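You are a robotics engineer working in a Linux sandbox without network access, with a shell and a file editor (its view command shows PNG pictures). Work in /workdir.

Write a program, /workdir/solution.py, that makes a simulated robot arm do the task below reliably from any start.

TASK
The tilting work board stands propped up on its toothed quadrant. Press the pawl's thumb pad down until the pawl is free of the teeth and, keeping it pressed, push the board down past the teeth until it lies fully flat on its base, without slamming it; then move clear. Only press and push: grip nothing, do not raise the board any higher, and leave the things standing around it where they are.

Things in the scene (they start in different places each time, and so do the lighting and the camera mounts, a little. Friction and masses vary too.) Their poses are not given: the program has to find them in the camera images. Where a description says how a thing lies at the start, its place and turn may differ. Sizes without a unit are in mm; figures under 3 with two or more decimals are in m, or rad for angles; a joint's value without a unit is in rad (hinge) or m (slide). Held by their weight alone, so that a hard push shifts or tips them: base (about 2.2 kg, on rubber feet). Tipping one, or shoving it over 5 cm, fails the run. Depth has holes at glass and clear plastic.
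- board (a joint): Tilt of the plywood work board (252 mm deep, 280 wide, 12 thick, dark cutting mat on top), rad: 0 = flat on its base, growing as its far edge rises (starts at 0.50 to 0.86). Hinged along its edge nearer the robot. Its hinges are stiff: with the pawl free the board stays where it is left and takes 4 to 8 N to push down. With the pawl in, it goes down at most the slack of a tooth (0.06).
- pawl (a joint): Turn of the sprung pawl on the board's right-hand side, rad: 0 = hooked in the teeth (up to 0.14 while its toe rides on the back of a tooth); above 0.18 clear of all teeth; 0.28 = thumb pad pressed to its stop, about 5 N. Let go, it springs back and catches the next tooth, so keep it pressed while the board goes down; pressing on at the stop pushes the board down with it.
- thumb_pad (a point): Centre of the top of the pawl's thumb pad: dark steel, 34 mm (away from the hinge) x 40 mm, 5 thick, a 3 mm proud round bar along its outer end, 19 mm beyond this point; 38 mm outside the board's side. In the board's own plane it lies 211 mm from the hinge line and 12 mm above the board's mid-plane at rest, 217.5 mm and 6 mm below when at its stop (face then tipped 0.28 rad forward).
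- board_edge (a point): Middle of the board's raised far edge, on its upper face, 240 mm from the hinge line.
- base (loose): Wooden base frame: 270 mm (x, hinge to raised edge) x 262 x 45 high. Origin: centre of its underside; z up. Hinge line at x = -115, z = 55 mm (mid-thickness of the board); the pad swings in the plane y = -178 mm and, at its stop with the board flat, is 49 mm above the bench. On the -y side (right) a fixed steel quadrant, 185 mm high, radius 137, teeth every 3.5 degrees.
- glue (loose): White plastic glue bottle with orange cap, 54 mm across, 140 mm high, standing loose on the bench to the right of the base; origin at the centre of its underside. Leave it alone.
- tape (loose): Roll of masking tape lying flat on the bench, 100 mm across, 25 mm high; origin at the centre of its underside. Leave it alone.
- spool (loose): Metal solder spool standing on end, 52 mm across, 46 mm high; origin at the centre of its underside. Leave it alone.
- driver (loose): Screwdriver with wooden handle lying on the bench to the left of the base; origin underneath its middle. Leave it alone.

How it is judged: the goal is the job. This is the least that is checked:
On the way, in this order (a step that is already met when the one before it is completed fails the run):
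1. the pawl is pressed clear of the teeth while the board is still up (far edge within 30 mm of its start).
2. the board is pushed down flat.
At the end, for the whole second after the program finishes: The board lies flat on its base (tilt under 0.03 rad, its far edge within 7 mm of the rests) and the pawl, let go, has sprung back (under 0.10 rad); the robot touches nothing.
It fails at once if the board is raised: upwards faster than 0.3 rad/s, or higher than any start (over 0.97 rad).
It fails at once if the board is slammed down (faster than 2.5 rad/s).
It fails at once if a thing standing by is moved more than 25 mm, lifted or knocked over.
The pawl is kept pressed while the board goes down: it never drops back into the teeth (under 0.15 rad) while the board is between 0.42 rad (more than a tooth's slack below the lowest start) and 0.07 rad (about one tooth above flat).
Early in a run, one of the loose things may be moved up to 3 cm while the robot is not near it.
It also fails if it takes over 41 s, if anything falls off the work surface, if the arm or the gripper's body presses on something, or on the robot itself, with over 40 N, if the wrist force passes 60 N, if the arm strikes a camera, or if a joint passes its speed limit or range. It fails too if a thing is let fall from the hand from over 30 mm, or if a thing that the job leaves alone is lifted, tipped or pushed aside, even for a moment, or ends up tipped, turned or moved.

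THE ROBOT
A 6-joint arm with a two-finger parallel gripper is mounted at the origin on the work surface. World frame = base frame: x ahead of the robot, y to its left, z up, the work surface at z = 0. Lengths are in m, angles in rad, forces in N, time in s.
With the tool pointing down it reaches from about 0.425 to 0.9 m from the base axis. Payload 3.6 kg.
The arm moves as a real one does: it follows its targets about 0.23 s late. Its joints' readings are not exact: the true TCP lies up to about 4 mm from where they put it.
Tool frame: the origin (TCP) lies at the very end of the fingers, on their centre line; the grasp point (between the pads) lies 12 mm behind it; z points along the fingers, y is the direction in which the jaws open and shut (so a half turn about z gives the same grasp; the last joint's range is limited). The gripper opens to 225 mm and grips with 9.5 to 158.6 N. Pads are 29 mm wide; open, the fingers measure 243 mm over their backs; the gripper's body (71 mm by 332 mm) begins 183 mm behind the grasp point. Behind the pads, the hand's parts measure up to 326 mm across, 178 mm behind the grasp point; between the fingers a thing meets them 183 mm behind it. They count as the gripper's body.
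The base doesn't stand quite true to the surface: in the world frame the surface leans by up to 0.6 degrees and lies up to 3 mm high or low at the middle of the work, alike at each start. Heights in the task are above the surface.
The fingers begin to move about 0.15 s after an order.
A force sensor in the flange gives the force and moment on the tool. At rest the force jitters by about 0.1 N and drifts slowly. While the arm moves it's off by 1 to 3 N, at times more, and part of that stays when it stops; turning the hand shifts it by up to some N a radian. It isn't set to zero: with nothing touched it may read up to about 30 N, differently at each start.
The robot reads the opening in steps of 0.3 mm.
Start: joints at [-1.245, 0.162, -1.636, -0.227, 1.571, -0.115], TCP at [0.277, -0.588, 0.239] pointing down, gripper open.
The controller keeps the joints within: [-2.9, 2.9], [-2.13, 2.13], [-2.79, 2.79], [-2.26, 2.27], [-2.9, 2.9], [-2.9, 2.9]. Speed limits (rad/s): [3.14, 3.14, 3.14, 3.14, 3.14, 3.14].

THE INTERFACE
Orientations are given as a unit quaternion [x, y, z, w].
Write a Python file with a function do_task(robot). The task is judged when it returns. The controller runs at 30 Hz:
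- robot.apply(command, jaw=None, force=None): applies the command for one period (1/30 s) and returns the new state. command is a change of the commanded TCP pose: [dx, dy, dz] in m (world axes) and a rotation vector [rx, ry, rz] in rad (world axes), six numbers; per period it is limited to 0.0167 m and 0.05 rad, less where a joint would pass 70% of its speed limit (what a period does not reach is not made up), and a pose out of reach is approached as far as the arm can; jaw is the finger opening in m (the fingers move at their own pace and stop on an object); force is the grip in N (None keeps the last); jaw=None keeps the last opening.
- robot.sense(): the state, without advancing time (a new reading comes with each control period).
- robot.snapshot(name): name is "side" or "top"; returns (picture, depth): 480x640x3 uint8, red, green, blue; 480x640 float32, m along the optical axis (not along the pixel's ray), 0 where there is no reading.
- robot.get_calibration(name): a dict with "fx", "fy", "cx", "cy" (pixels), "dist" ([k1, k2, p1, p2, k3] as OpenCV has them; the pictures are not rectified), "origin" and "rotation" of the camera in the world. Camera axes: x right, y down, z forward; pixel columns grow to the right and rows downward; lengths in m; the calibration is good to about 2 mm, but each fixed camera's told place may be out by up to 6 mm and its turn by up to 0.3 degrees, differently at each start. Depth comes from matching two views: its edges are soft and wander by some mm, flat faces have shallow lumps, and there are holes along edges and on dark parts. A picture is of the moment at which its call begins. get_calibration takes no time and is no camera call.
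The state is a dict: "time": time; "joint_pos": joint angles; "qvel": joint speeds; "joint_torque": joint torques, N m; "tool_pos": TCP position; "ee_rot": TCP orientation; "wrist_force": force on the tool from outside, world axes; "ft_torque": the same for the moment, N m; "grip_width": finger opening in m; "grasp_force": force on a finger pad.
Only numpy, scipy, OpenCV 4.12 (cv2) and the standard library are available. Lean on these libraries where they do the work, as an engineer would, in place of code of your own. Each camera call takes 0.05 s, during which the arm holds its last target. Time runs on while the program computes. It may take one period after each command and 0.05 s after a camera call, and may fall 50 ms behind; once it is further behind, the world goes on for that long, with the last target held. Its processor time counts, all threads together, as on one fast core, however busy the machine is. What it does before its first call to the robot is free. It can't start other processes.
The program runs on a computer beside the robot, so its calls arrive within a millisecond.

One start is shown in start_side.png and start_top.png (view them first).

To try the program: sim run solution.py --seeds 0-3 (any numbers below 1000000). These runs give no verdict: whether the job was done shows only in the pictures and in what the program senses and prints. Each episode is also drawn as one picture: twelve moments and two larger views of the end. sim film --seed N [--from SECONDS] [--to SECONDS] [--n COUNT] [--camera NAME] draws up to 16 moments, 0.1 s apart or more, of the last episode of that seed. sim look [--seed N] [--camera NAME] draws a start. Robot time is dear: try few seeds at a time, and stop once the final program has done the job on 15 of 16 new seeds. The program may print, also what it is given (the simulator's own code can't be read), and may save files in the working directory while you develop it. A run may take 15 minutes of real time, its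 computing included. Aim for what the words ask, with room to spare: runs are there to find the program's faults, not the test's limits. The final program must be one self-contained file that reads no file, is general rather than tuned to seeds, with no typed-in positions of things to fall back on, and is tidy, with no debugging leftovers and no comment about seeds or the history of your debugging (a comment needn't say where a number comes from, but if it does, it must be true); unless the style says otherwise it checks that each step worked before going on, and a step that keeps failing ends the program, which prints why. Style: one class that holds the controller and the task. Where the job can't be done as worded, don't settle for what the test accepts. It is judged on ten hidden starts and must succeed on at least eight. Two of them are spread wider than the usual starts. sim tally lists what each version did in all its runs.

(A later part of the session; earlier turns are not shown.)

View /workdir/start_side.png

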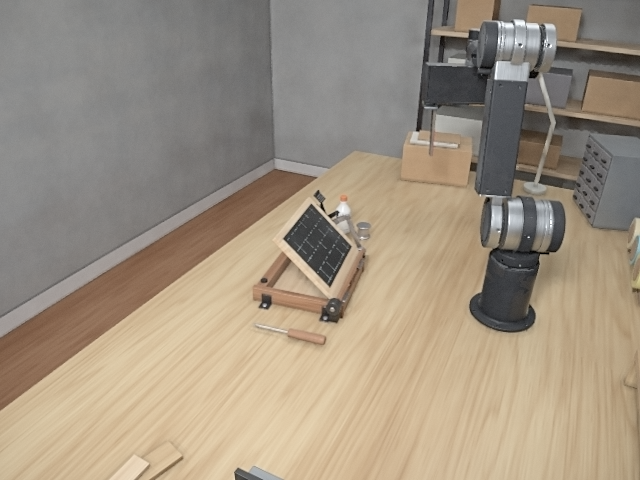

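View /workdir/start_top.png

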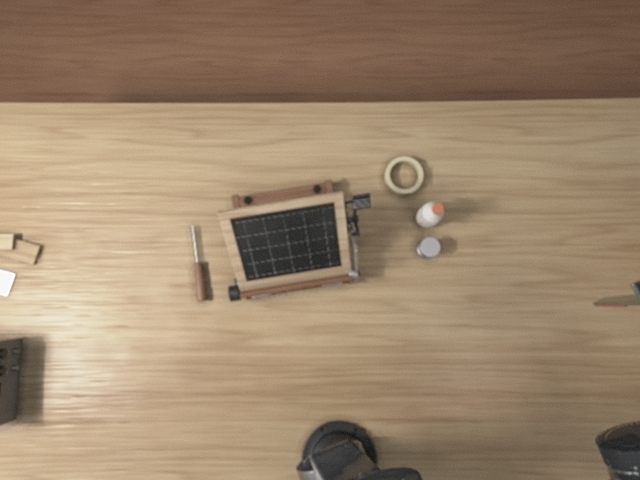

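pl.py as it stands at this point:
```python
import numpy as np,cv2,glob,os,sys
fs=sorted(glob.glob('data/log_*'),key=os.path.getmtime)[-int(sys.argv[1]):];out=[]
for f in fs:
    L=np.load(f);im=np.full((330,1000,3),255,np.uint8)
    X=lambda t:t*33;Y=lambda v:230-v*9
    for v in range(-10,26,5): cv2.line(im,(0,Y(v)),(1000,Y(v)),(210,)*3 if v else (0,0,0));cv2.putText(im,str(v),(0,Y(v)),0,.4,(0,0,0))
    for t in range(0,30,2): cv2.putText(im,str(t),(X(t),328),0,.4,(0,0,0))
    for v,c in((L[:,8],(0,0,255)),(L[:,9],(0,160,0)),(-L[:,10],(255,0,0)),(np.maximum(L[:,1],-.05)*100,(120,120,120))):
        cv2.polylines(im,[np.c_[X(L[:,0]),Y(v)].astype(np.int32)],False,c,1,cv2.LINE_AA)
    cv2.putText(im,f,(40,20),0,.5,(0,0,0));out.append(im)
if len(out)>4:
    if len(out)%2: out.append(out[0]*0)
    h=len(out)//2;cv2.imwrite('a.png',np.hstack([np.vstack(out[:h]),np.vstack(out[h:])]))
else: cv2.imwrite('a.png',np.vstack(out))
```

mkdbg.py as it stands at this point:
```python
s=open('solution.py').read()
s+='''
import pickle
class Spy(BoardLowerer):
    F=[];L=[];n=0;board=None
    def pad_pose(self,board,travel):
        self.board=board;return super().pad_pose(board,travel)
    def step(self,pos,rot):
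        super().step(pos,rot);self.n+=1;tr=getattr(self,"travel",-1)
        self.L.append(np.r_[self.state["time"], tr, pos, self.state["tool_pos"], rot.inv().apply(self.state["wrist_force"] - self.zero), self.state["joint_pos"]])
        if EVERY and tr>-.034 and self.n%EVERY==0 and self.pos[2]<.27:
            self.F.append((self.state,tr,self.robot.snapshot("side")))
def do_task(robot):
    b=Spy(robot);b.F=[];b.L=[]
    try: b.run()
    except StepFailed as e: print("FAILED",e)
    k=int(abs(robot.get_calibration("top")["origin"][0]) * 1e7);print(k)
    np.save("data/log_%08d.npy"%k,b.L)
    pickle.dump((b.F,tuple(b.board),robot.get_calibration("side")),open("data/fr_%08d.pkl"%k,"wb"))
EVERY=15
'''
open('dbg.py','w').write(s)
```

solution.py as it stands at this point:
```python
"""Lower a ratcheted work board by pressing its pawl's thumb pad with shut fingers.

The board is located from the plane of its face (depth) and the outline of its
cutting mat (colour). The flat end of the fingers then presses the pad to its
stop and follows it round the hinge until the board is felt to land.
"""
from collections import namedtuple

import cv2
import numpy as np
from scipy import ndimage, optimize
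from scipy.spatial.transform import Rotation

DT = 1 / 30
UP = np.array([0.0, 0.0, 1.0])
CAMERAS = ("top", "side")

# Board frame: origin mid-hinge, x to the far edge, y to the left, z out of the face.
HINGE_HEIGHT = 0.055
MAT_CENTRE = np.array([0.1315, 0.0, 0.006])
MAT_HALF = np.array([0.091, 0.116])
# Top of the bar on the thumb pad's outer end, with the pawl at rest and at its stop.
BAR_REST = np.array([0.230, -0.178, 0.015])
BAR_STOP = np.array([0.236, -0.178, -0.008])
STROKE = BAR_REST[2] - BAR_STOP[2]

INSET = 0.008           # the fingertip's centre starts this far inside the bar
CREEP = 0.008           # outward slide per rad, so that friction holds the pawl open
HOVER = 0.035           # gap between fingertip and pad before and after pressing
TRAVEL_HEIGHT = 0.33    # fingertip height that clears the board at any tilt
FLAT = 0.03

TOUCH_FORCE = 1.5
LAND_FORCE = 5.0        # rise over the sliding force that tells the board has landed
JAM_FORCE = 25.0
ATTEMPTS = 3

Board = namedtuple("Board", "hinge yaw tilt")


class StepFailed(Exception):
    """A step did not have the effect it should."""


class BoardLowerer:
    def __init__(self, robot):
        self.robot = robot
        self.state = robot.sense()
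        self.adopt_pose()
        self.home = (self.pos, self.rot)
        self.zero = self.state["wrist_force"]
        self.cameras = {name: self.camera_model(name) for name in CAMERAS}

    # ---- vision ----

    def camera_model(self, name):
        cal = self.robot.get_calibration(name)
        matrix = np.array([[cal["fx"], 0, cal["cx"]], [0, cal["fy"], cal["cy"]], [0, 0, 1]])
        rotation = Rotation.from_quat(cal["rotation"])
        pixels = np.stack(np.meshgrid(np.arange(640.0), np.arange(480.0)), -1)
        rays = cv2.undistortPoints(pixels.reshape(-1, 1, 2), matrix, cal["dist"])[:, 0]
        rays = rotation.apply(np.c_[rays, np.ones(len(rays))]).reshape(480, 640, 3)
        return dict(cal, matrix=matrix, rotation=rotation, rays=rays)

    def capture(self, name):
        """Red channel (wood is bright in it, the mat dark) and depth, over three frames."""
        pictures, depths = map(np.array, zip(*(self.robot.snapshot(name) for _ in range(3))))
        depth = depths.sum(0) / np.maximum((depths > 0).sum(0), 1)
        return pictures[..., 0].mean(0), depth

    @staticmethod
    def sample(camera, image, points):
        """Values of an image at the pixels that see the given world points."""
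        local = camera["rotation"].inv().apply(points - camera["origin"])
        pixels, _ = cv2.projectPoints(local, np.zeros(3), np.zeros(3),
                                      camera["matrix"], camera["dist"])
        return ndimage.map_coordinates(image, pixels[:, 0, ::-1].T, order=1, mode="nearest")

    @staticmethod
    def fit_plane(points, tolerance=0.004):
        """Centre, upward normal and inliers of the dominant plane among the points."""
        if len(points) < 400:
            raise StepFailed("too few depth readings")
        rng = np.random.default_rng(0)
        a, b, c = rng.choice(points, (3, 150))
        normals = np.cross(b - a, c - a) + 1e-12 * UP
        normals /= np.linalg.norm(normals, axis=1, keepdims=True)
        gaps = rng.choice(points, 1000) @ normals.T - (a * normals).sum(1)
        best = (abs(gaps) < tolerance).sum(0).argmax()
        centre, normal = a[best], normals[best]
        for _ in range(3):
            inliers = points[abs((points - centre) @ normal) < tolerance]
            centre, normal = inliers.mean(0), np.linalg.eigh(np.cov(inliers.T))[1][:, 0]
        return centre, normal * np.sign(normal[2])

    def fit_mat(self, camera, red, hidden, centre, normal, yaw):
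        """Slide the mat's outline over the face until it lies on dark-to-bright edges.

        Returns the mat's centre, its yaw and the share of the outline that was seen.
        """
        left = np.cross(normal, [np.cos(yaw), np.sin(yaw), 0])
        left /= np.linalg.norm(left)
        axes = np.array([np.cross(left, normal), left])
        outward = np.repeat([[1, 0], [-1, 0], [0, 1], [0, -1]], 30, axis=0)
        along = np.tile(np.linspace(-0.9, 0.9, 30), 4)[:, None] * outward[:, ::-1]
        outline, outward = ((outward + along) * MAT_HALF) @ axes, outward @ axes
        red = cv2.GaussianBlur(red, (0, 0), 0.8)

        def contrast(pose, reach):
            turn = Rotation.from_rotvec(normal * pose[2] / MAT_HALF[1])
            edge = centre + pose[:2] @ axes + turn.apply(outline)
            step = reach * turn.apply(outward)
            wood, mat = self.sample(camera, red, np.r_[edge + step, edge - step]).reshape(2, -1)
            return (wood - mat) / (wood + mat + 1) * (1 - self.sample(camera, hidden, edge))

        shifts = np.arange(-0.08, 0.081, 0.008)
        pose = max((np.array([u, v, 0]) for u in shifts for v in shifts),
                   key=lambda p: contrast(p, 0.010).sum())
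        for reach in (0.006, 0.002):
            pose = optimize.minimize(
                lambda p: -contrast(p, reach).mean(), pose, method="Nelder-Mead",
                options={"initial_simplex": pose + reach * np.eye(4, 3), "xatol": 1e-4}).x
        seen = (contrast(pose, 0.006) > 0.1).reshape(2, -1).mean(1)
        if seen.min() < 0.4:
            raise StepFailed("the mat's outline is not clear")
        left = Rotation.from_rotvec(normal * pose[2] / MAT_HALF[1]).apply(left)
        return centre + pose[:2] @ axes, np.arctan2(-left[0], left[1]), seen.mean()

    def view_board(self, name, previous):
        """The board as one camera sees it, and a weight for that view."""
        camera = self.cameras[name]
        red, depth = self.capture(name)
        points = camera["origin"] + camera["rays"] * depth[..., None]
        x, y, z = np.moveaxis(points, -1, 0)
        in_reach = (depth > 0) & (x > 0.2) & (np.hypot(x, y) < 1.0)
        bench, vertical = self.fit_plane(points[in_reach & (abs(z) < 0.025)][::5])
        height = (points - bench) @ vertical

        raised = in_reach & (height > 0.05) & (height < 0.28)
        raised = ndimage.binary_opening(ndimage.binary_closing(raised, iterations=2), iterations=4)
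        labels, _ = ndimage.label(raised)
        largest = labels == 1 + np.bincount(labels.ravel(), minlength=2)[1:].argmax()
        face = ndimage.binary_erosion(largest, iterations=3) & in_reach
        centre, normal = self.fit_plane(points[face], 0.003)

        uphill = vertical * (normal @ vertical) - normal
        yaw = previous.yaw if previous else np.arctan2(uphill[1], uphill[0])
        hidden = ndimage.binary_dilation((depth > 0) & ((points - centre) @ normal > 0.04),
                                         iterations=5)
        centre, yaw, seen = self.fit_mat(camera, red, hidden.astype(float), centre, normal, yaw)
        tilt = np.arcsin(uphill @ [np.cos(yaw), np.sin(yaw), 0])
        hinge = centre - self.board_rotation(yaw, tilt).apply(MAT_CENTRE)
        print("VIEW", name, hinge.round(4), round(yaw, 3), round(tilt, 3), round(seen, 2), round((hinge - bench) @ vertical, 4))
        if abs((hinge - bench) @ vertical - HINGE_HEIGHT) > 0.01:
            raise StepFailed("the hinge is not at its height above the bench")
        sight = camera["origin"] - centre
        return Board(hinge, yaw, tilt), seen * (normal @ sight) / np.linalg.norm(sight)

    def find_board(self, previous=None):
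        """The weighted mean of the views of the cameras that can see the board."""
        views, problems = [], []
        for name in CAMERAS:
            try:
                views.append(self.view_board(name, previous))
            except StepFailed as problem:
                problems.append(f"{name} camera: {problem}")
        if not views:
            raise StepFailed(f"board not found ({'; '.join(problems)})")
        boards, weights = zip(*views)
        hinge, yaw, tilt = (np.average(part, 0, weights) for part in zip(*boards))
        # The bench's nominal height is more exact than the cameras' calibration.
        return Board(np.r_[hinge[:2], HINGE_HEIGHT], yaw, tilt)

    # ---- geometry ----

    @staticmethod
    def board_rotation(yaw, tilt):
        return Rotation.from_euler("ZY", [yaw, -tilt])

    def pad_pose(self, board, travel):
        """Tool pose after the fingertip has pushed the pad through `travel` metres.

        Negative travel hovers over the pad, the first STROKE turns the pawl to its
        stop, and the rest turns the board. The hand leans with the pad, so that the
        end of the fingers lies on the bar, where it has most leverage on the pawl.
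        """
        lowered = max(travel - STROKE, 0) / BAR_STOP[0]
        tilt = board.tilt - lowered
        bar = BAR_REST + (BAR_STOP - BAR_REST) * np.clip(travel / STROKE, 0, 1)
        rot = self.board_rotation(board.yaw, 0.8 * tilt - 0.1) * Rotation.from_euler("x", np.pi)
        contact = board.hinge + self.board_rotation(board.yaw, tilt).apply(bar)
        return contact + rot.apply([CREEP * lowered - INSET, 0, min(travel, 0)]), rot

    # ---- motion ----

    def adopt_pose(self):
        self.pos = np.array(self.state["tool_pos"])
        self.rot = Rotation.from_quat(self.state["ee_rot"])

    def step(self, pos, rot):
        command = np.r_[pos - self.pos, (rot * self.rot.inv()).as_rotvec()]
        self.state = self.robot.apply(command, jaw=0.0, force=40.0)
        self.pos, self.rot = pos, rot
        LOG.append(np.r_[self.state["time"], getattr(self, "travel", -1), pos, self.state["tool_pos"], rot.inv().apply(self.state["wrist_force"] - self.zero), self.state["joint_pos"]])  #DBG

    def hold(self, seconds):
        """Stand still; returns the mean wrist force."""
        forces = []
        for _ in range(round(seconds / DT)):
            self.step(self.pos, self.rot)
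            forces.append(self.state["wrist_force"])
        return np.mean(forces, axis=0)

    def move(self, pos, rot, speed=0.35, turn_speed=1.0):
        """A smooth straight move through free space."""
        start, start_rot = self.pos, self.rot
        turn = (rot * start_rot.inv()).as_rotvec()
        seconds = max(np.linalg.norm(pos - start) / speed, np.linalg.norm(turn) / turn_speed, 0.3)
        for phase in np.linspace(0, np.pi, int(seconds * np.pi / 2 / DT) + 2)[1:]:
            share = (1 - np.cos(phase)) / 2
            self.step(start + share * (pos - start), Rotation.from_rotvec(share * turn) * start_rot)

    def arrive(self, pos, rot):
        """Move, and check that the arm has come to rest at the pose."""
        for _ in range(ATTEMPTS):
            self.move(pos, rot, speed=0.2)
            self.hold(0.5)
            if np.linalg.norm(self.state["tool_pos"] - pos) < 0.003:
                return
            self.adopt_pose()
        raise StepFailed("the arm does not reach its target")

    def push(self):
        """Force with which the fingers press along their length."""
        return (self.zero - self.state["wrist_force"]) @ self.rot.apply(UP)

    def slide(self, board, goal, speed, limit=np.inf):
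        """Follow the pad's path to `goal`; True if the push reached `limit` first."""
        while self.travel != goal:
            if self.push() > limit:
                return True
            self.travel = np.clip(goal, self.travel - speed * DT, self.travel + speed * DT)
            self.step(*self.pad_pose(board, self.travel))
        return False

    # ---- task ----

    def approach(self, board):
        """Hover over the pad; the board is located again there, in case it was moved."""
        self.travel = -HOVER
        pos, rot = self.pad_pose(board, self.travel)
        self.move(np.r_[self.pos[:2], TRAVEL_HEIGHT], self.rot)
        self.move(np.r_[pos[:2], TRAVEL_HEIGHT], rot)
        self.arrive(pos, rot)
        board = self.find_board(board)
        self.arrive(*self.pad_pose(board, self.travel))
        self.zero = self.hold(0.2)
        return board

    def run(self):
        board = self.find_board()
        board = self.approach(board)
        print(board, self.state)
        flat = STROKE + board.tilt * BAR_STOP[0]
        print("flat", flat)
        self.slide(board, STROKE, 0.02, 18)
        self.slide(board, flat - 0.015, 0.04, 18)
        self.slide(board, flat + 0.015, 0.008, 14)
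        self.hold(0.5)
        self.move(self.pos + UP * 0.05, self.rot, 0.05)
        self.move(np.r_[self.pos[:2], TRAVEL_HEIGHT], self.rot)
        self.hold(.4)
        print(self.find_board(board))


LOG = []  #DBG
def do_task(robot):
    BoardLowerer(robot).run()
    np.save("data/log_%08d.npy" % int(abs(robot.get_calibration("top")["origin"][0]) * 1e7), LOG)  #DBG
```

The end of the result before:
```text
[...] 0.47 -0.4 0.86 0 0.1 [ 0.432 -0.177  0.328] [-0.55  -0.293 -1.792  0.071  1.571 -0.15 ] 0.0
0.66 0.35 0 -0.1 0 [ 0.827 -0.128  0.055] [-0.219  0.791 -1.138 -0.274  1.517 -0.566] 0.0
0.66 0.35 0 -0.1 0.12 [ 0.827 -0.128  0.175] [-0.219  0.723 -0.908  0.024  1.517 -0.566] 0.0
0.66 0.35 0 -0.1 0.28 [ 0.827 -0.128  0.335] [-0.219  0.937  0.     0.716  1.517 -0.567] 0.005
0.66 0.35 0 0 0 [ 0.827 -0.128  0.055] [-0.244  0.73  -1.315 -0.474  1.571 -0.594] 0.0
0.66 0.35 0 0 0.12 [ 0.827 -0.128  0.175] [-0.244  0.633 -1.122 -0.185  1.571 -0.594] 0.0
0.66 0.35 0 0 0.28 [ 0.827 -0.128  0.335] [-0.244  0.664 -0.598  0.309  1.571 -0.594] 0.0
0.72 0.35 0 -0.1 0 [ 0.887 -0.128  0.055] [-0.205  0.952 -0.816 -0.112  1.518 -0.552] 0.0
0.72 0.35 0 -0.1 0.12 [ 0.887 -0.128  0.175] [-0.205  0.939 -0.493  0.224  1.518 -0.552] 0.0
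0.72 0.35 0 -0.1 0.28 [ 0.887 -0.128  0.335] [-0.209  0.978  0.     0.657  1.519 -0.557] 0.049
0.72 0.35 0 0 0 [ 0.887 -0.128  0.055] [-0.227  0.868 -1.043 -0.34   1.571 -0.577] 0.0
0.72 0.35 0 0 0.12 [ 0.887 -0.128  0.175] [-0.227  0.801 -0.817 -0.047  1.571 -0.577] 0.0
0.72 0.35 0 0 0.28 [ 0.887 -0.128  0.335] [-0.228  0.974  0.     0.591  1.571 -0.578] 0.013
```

```bash
cd /workdir; python3 - <<'E'
import re
s=open('solution.py').read()
a=s.index("MAT_CENTRE =");b=s.index("Board = namedtuple")
s=s[:a]+'''MAT_CENTRE = np.array([0.1295, 0.0, 0.008])
MAT_HALF = np.array([0.091, 0.116])
PAD_CENTRE = np.array([0.211, -0.178, 0.012])
PAD_BAR = np.array([0.230, -0.178, 0.015])      # top of the bar on the pad's outer end
PAWL_PIVOT = np.array([0.150, -0.178, -0.020])
PAWL_STOP = 0.28
STROKE = PAWL_STOP * np.linalg.norm(PAD_BAR - PAWL_PIVOT)
SWING_RADIUS = 0.236    # hinge to bar, with the pawl at its stop
FLAT_TILT = 0.025

FINGER_THICKNESS = 0.009
INSET = 0.008           # the fingertip's centre meets the pad this far inside the bar
CREEP = 0.035           # outward slide per metre of travel: its friction holds the pawl open
LEAN = 0.35             # share of the board's tilt by which the hand leans
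HOVER = 0.030           # travel from the waiting pose to the pad
SLOW_ZONE = 0.020       # the last of the travel, in which the landing is felt for
HIGH = 0.31             # fingertip height that clears the board at any tilt
LOW = 0.22              # fingertip height that clears the quadrant and the things around

TOUCH_FORCE = 1.5
LAND_FORCE = 4.0        # rise over the moving force that tells the board has landed
JAM_FORCE = 18.0
ATTEMPTS = 3

'''+s[b:]
s=s.replace('''        self.cameras =''','''        self.travel = -HOVER
        self.views = {}
        self.cameras =''')
s=s.replace('''        """Red channel (wood is bright in it, the mat dark) and depth, over three frames."""
''','''        """Red channel (wood bright, mat dark), world points and their validity, per pixel."""
        camera = self.cameras[name]
''').replace('''        return pictures[..., 0].mean(0), depth
''','''        points = camera["origin"] + camera["rays"] * depth[..., None]
        return pictures[..., 0].mean(0), points, depth > 0
''').replace('''        red, depth = self.capture(name)
        points = camera["origin"] + camera["rays"] * depth[..., None]
''','''        red, points, valid = self.capture(name)
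''').replace("in_reach = (depth > 0)","in_reach = valid").replace('''dilation((depth > 0) & ((points - centre) @ normal > 0.04),
                                         iterations=5)''','''dilation(valid & ((points - centre) @ normal > 0.04), iterations=5)''')
s=s.replace('''"hinge yaw tilt")
''','''"hinge yaw tilt")
View = namedtuple("View", "board weight points")
''').replace("sees it, and a weight for that view.","sees it, weighted by how fully and squarely it does.")
s=s[:s.index("        return Board(hinge, yaw, tilt), seen")]+'''        weight = seen * (normal @ sight) / np.linalg.norm(sight)
        return View(Board(hinge, yaw, tilt), weight, points[in_reach & (height > 0.03)])

    def find_board(self, previous=None):
        """The weighted mean of the views that agree with the best one."""
        views, problems = {}, []
        for name in CAMERAS:
            try:
                views[name] = self.view_board(name, previous)
            except StepFailed as problem:
                problems.append(f"{name} camera: {problem}")
        print("PROBLEMS", problems) if problems else 0  #DBG
        if not views:
            raise StepFailed(f"board not found ({'; '.join(problems)})")
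        best = max(views.values(), key=lambda view: view.weight)
        self.views = {name: view for name, view in views.items()
                      if np.linalg.norm(view.board.hinge - best.board.hinge) < 0.03}
        boards, weights, _ = zip(*self.views.values())
        hinge, yaw, tilt = (np.average(part, 0, weights) for part in zip(*boards))
        # The bench's nominal height is more exact than the cameras' calibration.
        return Board(np.r_[hinge[:2], HINGE_HEIGHT], yaw, tilt)

    def align_to_fingers(self, board):
        """Take out calibration error: the side camera sees fingers and board together."""
        if "side" not in self.views:
            return board
        view = self.views["side"]
        local = self.rot.inv().apply(view.points - self.state["tool_pos"])
        finger = local[(abs(local - [0, 0, -0.06]) < [0.035, 0.035, 0.05]).all(1)]
        if len(finger) < 60:
            return board
        finger_error = np.median(finger, axis=0) + [0, FINGER_THICKNESS, 0]
        board_error = self.on_board(view.board, PAD_BAR) - self.on_board(board, PAD_BAR)
        # Depth, which is along the tool's y, is trusted less; the length is not measured.
        shift = (self.rot.inv().apply(board_error) - finger_error) * [0.8, 0.5, 0]
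        print("ALIGN", len(finger), (finger_error * 1e3).round(1), (shift * 1e3).round(1))  #DBG
        return board._replace(hinge=board.hinge + self.rot.apply(shift.clip(-0.01, 0.01)))

    def pad_is_down(self):
        """Whether the last views show the pad, and all of them nearer its stop than its rest."""
        drops = []
        for board, _, points in self.views.values():
            rotation = self.board_rotation(board.yaw, board.tilt)
            local = rotation.inv().apply(points - self.on_board(board, PAD_CENTRE))
            pad = local[(abs(local) < [0.012, 0.014, 0.03]).all(1)]
            if len(pad) >= 10:
                drops.append(-np.percentile(pad[:, 2], 75))
        print("PAD", np.round(drops, 4))  #DBG
        return min(drops, default=0) > 0.009

    # ---- geometry ----

    @staticmethod
    def board_rotation(yaw, tilt):
        return Rotation.from_euler("ZY", [yaw, -tilt])

    def on_board(self, board, point):
        return board.hinge + self.board_rotation(board.yaw, board.tilt).apply(point)

    def pad_pose(self, board, travel):
        """Tool pose after the fingertip has pushed the pad through `travel` metres.

        Negative travel hovers over the pad, the first STROKE turns the pawl to its
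        stop, and the rest turns the board. The end of the fingers covers the pad's
        outer half and its bar, where it has most leverage on the pawl.
        """
        pawl = Rotation.from_euler("y", PAWL_STOP * min(travel / STROKE, 1))
        bar = PAWL_PIVOT + pawl.apply(PAD_BAR - PAWL_PIVOT)
        board = board._replace(tilt=board.tilt - max(travel - STROKE, 0) / SWING_RADIUS)
        rot = Rotation.from_euler("ZYX", [board.yaw, -LEAN * board.tilt, np.pi])
        return self.on_board(board, bar) + rot.apply([CREEP * travel - INSET, 0, 0]), rot

    # ---- motion ----

    def adopt_pose(self):
        self.pos = np.array(self.state["tool_pos"])
        self.rot = Rotation.from_quat(self.state["ee_rot"])

    def step(self, pos, rot):
        command = np.r_[pos - self.pos, (rot * self.rot.inv()).as_rotvec()]
        self.state = self.robot.apply(command, jaw=0.0, force=40.0)
        self.pos, self.rot = pos, rot

    def hold(self, seconds):
        """Stand still; returns the mean wrist force."""
        forces = []
        for _ in range(round(seconds / DT)):
            self.step(self.pos, self.rot)
            forces.append(self.state["wrist_force"])
        return np.mean(forces, axis=0)

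    def move(self, pos, rot, speed=0.4, turn_speed=1.0):
        """A smooth straight move through free space."""
        start, start_rot = self.pos, self.rot
        turn = (rot * start_rot.inv()).as_rotvec()
        seconds = max(np.linalg.norm(pos - start) / speed, np.linalg.norm(turn) / turn_speed, 0.3)
        for phase in np.linspace(0, np.pi, int(seconds * np.pi / 2 / DT) + 2)[1:]:
            share = (1 - np.cos(phase)) / 2
            self.step(start + share * (pos - start), Rotation.from_rotvec(share * turn) * start_rot)

    def arrive(self, pos, rot, speed=0.15):
        """Move, and check that the arm has come to rest at the pose."""
        for _ in range(ATTEMPTS):
            self.move(pos, rot, speed)
            self.hold(0.6)
            if np.linalg.norm(self.state["tool_pos"] - pos) < 0.003:
                return
            self.hold(0.4)
            self.adopt_pose()
        raise StepFailed("the arm does not reach its target")

    def push(self):
        """Force with which the fingers press along their length."""
        return (self.zero - self.state["wrist_force"]) @ self.rot.apply([0, 0, 1])

    def follow_pad(self, board, goal, speed, limit=JAM_FORCE):
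        """Advance along the pad's path to `goal`; False if the push passed `limit` first."""
        while self.travel < goal:
            if self.push() > limit:
                return False
            self.travel = min(goal, self.travel + speed * DT)
            self.step(*self.pad_pose(board, self.travel))
        return True

    # ---- task ----

    def approach(self, board):
        """Hover over the pad, locating the board again on the way in case it was moved."""
        self.travel = -HOVER
        pos, rot = self.pad_pose(board, self.travel)
        self.move(np.r_[self.pos[:2], HIGH], self.rot)
        self.move(np.r_[pos[:2], HIGH], rot)
        self.arrive(pos + 0.04 * UP, rot)
        if self.state["grip_width"] > 0.005:
            raise StepFailed("the fingers did not shut")
        board = self.align_to_fingers(self.find_board(board))
        self.arrive(*self.pad_pose(board, self.travel))
        self.zero = self.hold(0.2)
        return board

    def drive(self, board, goal, speed):
        """Push the pad on to `goal`; at a jam, take back what the arm still lags behind."""
        if not self.follow_pad(board, goal, speed):
            self.step(np.array(self.state["tool_pos"]), self.rot)
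            raise StepFailed("the pad or the board is jammed")

    def lower(self, board):
        """Press the pawl free and, without a pause, push the board down until it lands."""
        flat = STROKE + board.tilt * SWING_RADIUS
        pressed, nearly_flat = STROKE + 0.012, flat - SLOW_ZONE
        if pressed < nearly_flat:
            self.drive(board, pressed, 0.02)
            print("PRESS", round(self.push(), 1))  #DBG
            if self.push() < TOUCH_FORCE:
                raise StepFailed("the fingers missed the thumb pad")
        self.drive(board, nearly_flat, 0.025)
        self.drive(board, nearly_flat + 0.003, 0.005)
        if self.follow_pad(board, flat + 0.012, 0.005, self.push() + LAND_FORCE):
            raise StepFailed("the board was not felt to land")
        print("LAND", round((self.travel - flat) * 1e3, 1))  #DBG
        self.hold(0.1)

    def retreat(self):
        """Let the pad rise gently, and go back to the start, out of the cameras' way."""
        self.move(self.pos - self.rot.apply([0, 0, 0.04]), self.rot, speed=0.05)
        self.move(np.r_[self.pos[:2], max(self.pos[2], LOW)], self.rot)
        self.arrive(*self.home, speed=0.4)

    def verify(self, board):
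        tilt = self.find_board(board).tilt
        if tilt > FLAT_TILT:
            raise StepFailed(f"the board is still tilted by {tilt:.3f} rad")
        if self.pad_is_down():
            raise StepFailed("the pawl has not sprung back")
        print(f"Done: the board lies flat (tilt {tilt:.3f} rad).")

    def run(self):
        board = None
        for attempt in range(1, ATTEMPTS + 1):
            try:
                board = self.find_board(board)
                try:
                    board = self.approach(board)
                    self.lower(board)
                finally:
                    self.retreat()
                self.verify(board)
                return
            except StepFailed as problem:
                print(f"Attempt {attempt} failed: {problem}.")
        print(f"Giving up after {ATTEMPTS} attempts.")


def do_task(robot):
    BoardLowerer(robot).run()
'''
s=re.sub(r'(print\("VIEW".*)',r'\1  #DBG',s)
open('dev.py','w').write(s)
E
sed -i "s/open('solution.py')/open('dev.py')/; s/tr>-.034/tr>-.0299/; s/self.pos\[2\]<.27/self.pos[2]<(.3 if tr<.1 else .2)/; s/^EVERY=15/EVERY=20/" mkdbg.py
grep -v '#DBG' dev.py > solution.py; python3 mkdbg.py; sim run dbg.py --seeds 4-7; python3 pl.py 4; python3 an.py 4
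```

View /workdir/a.png

View /workdir/b.png

```text
seed 4: ran (26.76 s, 0.54 s of it while the program computed)
  peaks (forces smoothed over 0.04 s; joint_speed as a share of its limit): {'wrist_N': 15.09, 'joint_speed': 0.25}
  printed:
    VIEW top [0.4427 0.0949 0.0523] 0.15 0.721 1.0 0.0556
    VIEW side [0.4502 0.0908 0.0446] 0.163 0.722 1.0 0.0549
    VIEW top [0.4425 0.0939 0.0522] 0.157 0.715 0.69 0.0555
    VIEW side [0.4505 0.0904 0.0443] 0.166 0.722 1.0 0.0547
    ALIGN 294 [  2.1   1.6 -66.9] [-0.6  0.1  0. ]
    PRESS 4.2
    LAND -2.3
    VIEW top [0.4424 0.0944 0.0526] 0.153 -0.004 1.0 0.0559
    VIEW side [0.4491 0.0926 0.0456] 0.158 -0.003 1.0 0.056
    PAD [-0.0023  0.0006]
    Done: the board lies flat (tilt -0.004 rad).
    3419641
seed 5: ran (24.71 s, 0.54 s of it while the program computed)
  peaks (forces smoothed over 0.04 s; joint_speed as a share of its limit): {'wrist_N': 14.5, 'joint_speed': 0.29}
  printed:
    VIEW top [0.42   0.0825 0.0542] -0.099 0.52 1.0 0.0552
    VIEW side [0.4207 0.0836 0.0545] -0.086 0.518 1.0 0.0545
    VIEW top [0.4201 0.0817 0.0548] -0.097 0.517 0.76 0.0557
    VIEW side [0.4198 0.085  0.0557] -0.09 0.512 1.0 0.0558
    ALIGN 270 [ -4.5  -6.  -63.1] [4.1 1.8 0. ]
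    PRESS 3.4
    LAND -0.5
    VIEW top [0.42   0.0821 0.0547] -0.097 -0.001 1.0 0.0556
    VIEW side [0.4197 0.0857 0.0557] -0.091 -0.002 1.0 0.0559
    PAD [-0.0005  0.0034]
    Done: the board lies flat (tilt -0.002 rad).
    3509347
seed 6: ran (27.84 s, 0.54 s of it while the program computed)
  peaks (forces smoothed over 0.04 s; joint_speed as a share of its limit): {'wrist_N': 15.44, 'joint_speed': 0.24}
  printed:
    VIEW top [ 0.4528 -0.0109  0.0566] 0.069 0.859 1.0 0.0551
    VIEW side [ 0.4516 -0.0046  0.0597] 0.069 0.844 1.0 0.0565
    VIEW top [ 0.4524 -0.0107  0.0571] 0.068 0.855 0.67 0.0556
    VIEW side [ 0.4528 -0.0046  0.0587] 0.068 0.855 1.0 0.0555
    ALIGN 208 [ -3.7  -1.1 -61.4] [ 4.1 -0.9  0. ]
    PRESS 3.0
    LAND 0.2
    VIEW top [ 0.4525 -0.0108  0.0574] 0.069 0.0 1.0 0.056
    VIEW side [ 0.4521 -0.001   0.0614] 0.052 -0.013 1.0 0.0583
    PAD [-0.0011  0.0025]
    Done: the board lies flat (tilt -0.004 rad).
    3780866
seed 7: ran (26.19 s, 0.53 s of it while the program computed)
  peaks (forces smoothed over 0.04 s; joint_speed as a share of its limit): {'wrist_N': 13.37, 'joint_speed': 0.25}
  printed:
    VIEW top [0.4376 0.1315 0.0514] 0.183 0.608 1.0 0.0562
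    VIEW side [0.4408 0.139  0.0567] 0.191 0.608 1.0 0.0547
    VIEW top [0.4379 0.1318 0.0519] 0.182 0.608 0.74 0.0567
    VIEW side [0.4409 0.1392 0.0565] 0.189 0.611 1.0 0.0543
    ALIGN 325 [  2.5  -9.  -64.6] [0.4 2.3 0. ]
    PRESS 3.2
    LAND -2.2
    VIEW top [0.4383 0.1314 0.0522] 0.183 -0.002 1.0 0.057
    VIEW side [0.4396 0.1409 0.0573] 0.179 0.003 1.0 0.0551
    PAD [-0.0014  0.0019]
    Done: the board lies flat (tilt 0.000 rad).
    3378202
seed 4 drawn, picture: /workdir/pics/film_14_4.png
seed 5 drawn, picture: /workdir/pics/film_14_5.png
seed 6 drawn, picture: /workdir/pics/film_14_6.png
seed 7 drawn, picture: /workdir/pics/film_14_7.png
4 run
Traceback (most recent call last):
  File "/workdir/an.py", line 14, in <module>
    with contextlib.redirect_stdout(io.StringIO()): v,_=B.view_board('side',S.Board(*b))
                                                    ^^^
ValueError: too many values to unpack (expected 2)
```

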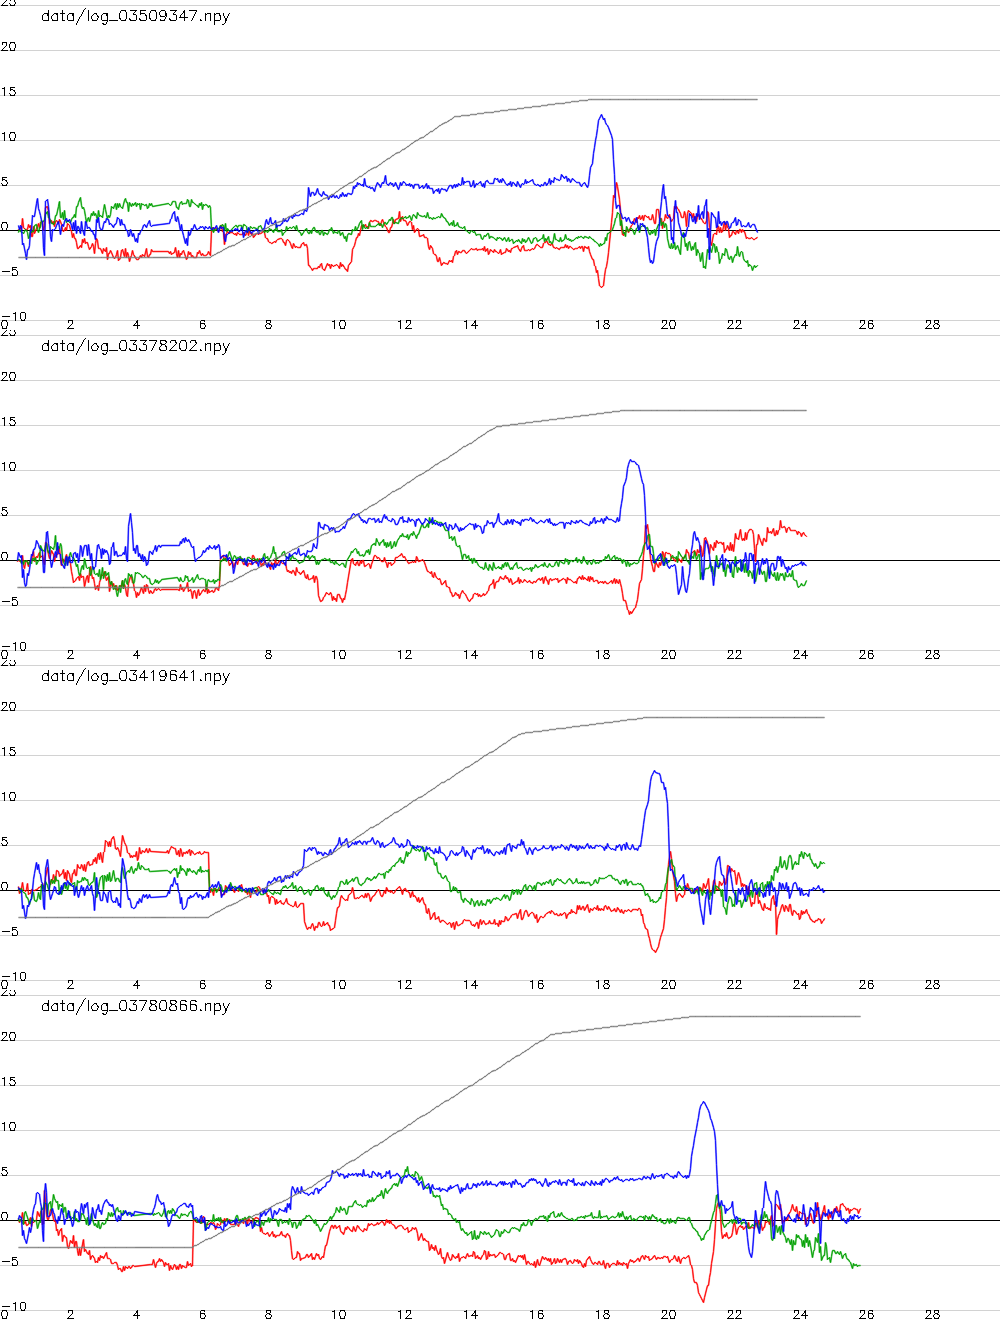

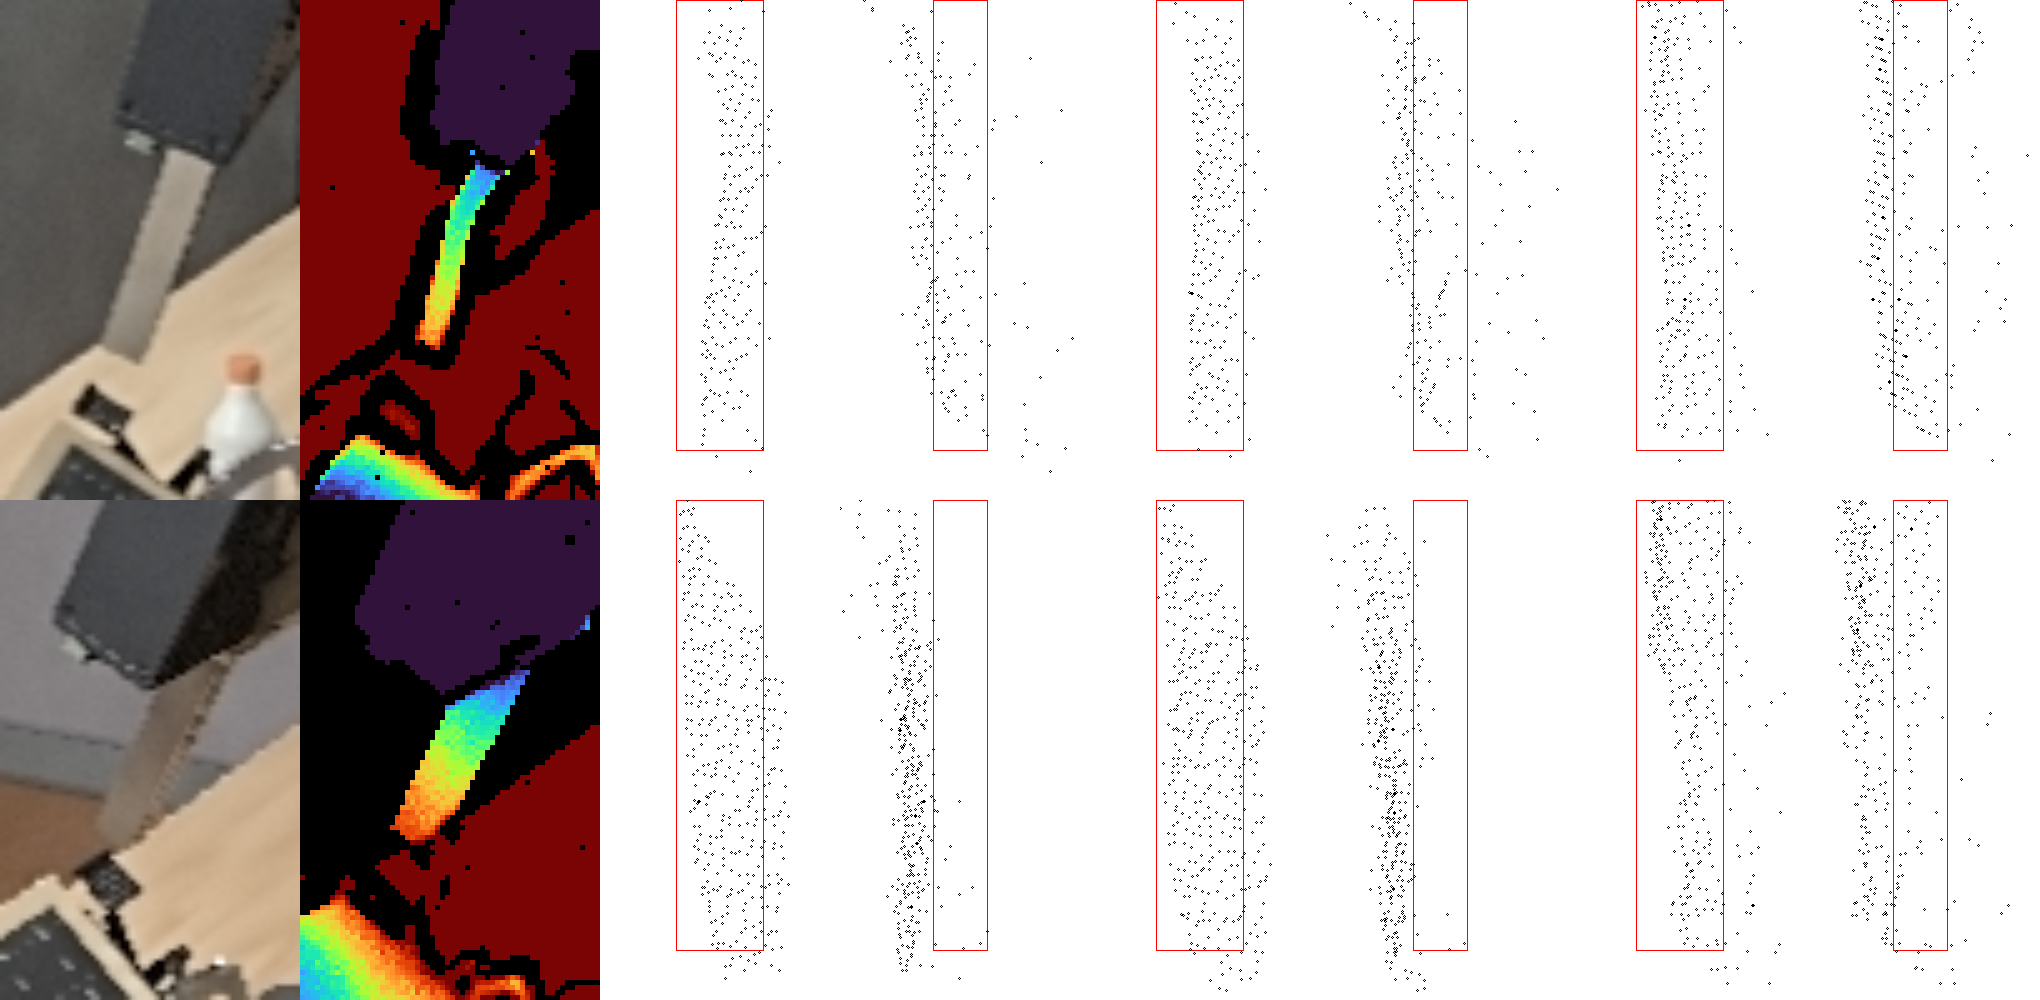

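```bash
cd /workdir; sed -i 's/v,_=B/v,_,_=B/' an.py; python3 an.py 4
```

View /workdir/b.png

```text
data/fr_03509347.pkl
[[ -4.67   8.67  22.    35.33  51.45  68.12  84.78 101.45 118.12 127.58 130.92 134.25 137.58 140.92 144.25 145.42 145.42]
 [  0.52   0.52   0.52   0.48   0.42   0.35   0.28   0.21   0.13   0.08   0.06   0.05   0.03   0.02   0.     0.     0.  ]]
[[217.1 223.2 227.3 228.9 230.7 230.5 230.3 230.4 230.7 231.6 231.7 231.8 231.9 232.  232.1 232.4 231.9]
 [ 25.2  13.1   0.   -4.3  -5.1  -5.2  -5.5  -5.7  -6.1  -6.4  -6.3  -6.   -6.   -6.1  -5.9  -6.8  18.5]]
data/fr_03378202.pkl
[[-10.67   2.67  16.    29.33  43.95  60.62  77.28  93.95 110.62 127.28 143.95 150.63 153.96 157.29 160.63 163.96 166.13 166.13 166.13]
 [  0.61   0.61   0.61   0.59   0.54   0.47   0.4    0.33   0.26   0.19   0.12   0.07   0.06   0.04   0.03   0.01   0.     0.     0.  ]]
[[214.6 221.7 226.8 229.7 232.1 231.9 231.7 231.5 231.8 232.5 233.2 233.5 233.6 233.7 233.8 233.9 234.4 232.6 233.4]
 [ 32.3  20.6   7.9  -2.   -3.3  -3.8  -4.   -4.7  -5.   -5.6  -5.7  -5.6  -5.4  -5.5  -5.3  -5.2  -6.    7.4  35.3]]
data/fr_03419641.pkl
[[ -3.33  10.    23.33  36.45  53.12  69.78  86.45 103.12 119.78 136.45 153.12 169.78 176.3  179.64 182.97 186.3  189.64 191.64 191.64 191.64]
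 [  0.72   0.72   0.72   0.67   0.61   0.54   0.47   0.4    0.32   0.26   0.18   0.11   0.06   0.05   0.03   0.02   0.    -0.    -0.    -0.  ]]
[[219.6 225.5 229.5 231.7 232.6 232.4 232.3 232.3 232.7 233.6 234.1 234.7 235.  235.1 235.2 235.3 235.4 235.9 234.2 234.6]
 [ 25.9  13.7   0.7  -2.6  -3.3  -3.5  -3.7  -3.9  -4.3  -4.6  -4.6  -4.6  -4.1  -4.   -3.9  -3.6  -3.6  -4.6  10.6  39.7]]
data/fr_03780866.pkl
[[ -7.33   6.    19.33  32.67  48.12  64.78  81.45  98.12 114.78 131.45 148.12 164.78 181.45 198.12 207.89 211.23 214.56 217.89 221.23 224.56 226.39 226.39 226.39]
 [  0.86   0.86   0.86   0.83   0.78   0.71   0.64   0.57   0.49   0.42   0.35   0.29   0.21   0.14   0.09   0.07   0.06   0.04   0.03   0.01   0.01   0.01   0.01]]
[[218.  224.5 228.9 231.  233.1 232.8 232.7 232.6 232.7 233.4 234.1 234.5 235.  235.6 236.1 236.2 236.3 236.4 236.6 236.6 237.  236.1 236.3]
 [ 29.4  17.3   4.5  -3.   -4.6  -5.1  -5.4  -6.1  -6.4  -7.1  -7.5  -7.9  -8.1  -8.4  -8.3  -8.3  -8.3  -8.2  -8.2  -8.3  -9.2   8.4  39.6]]
```

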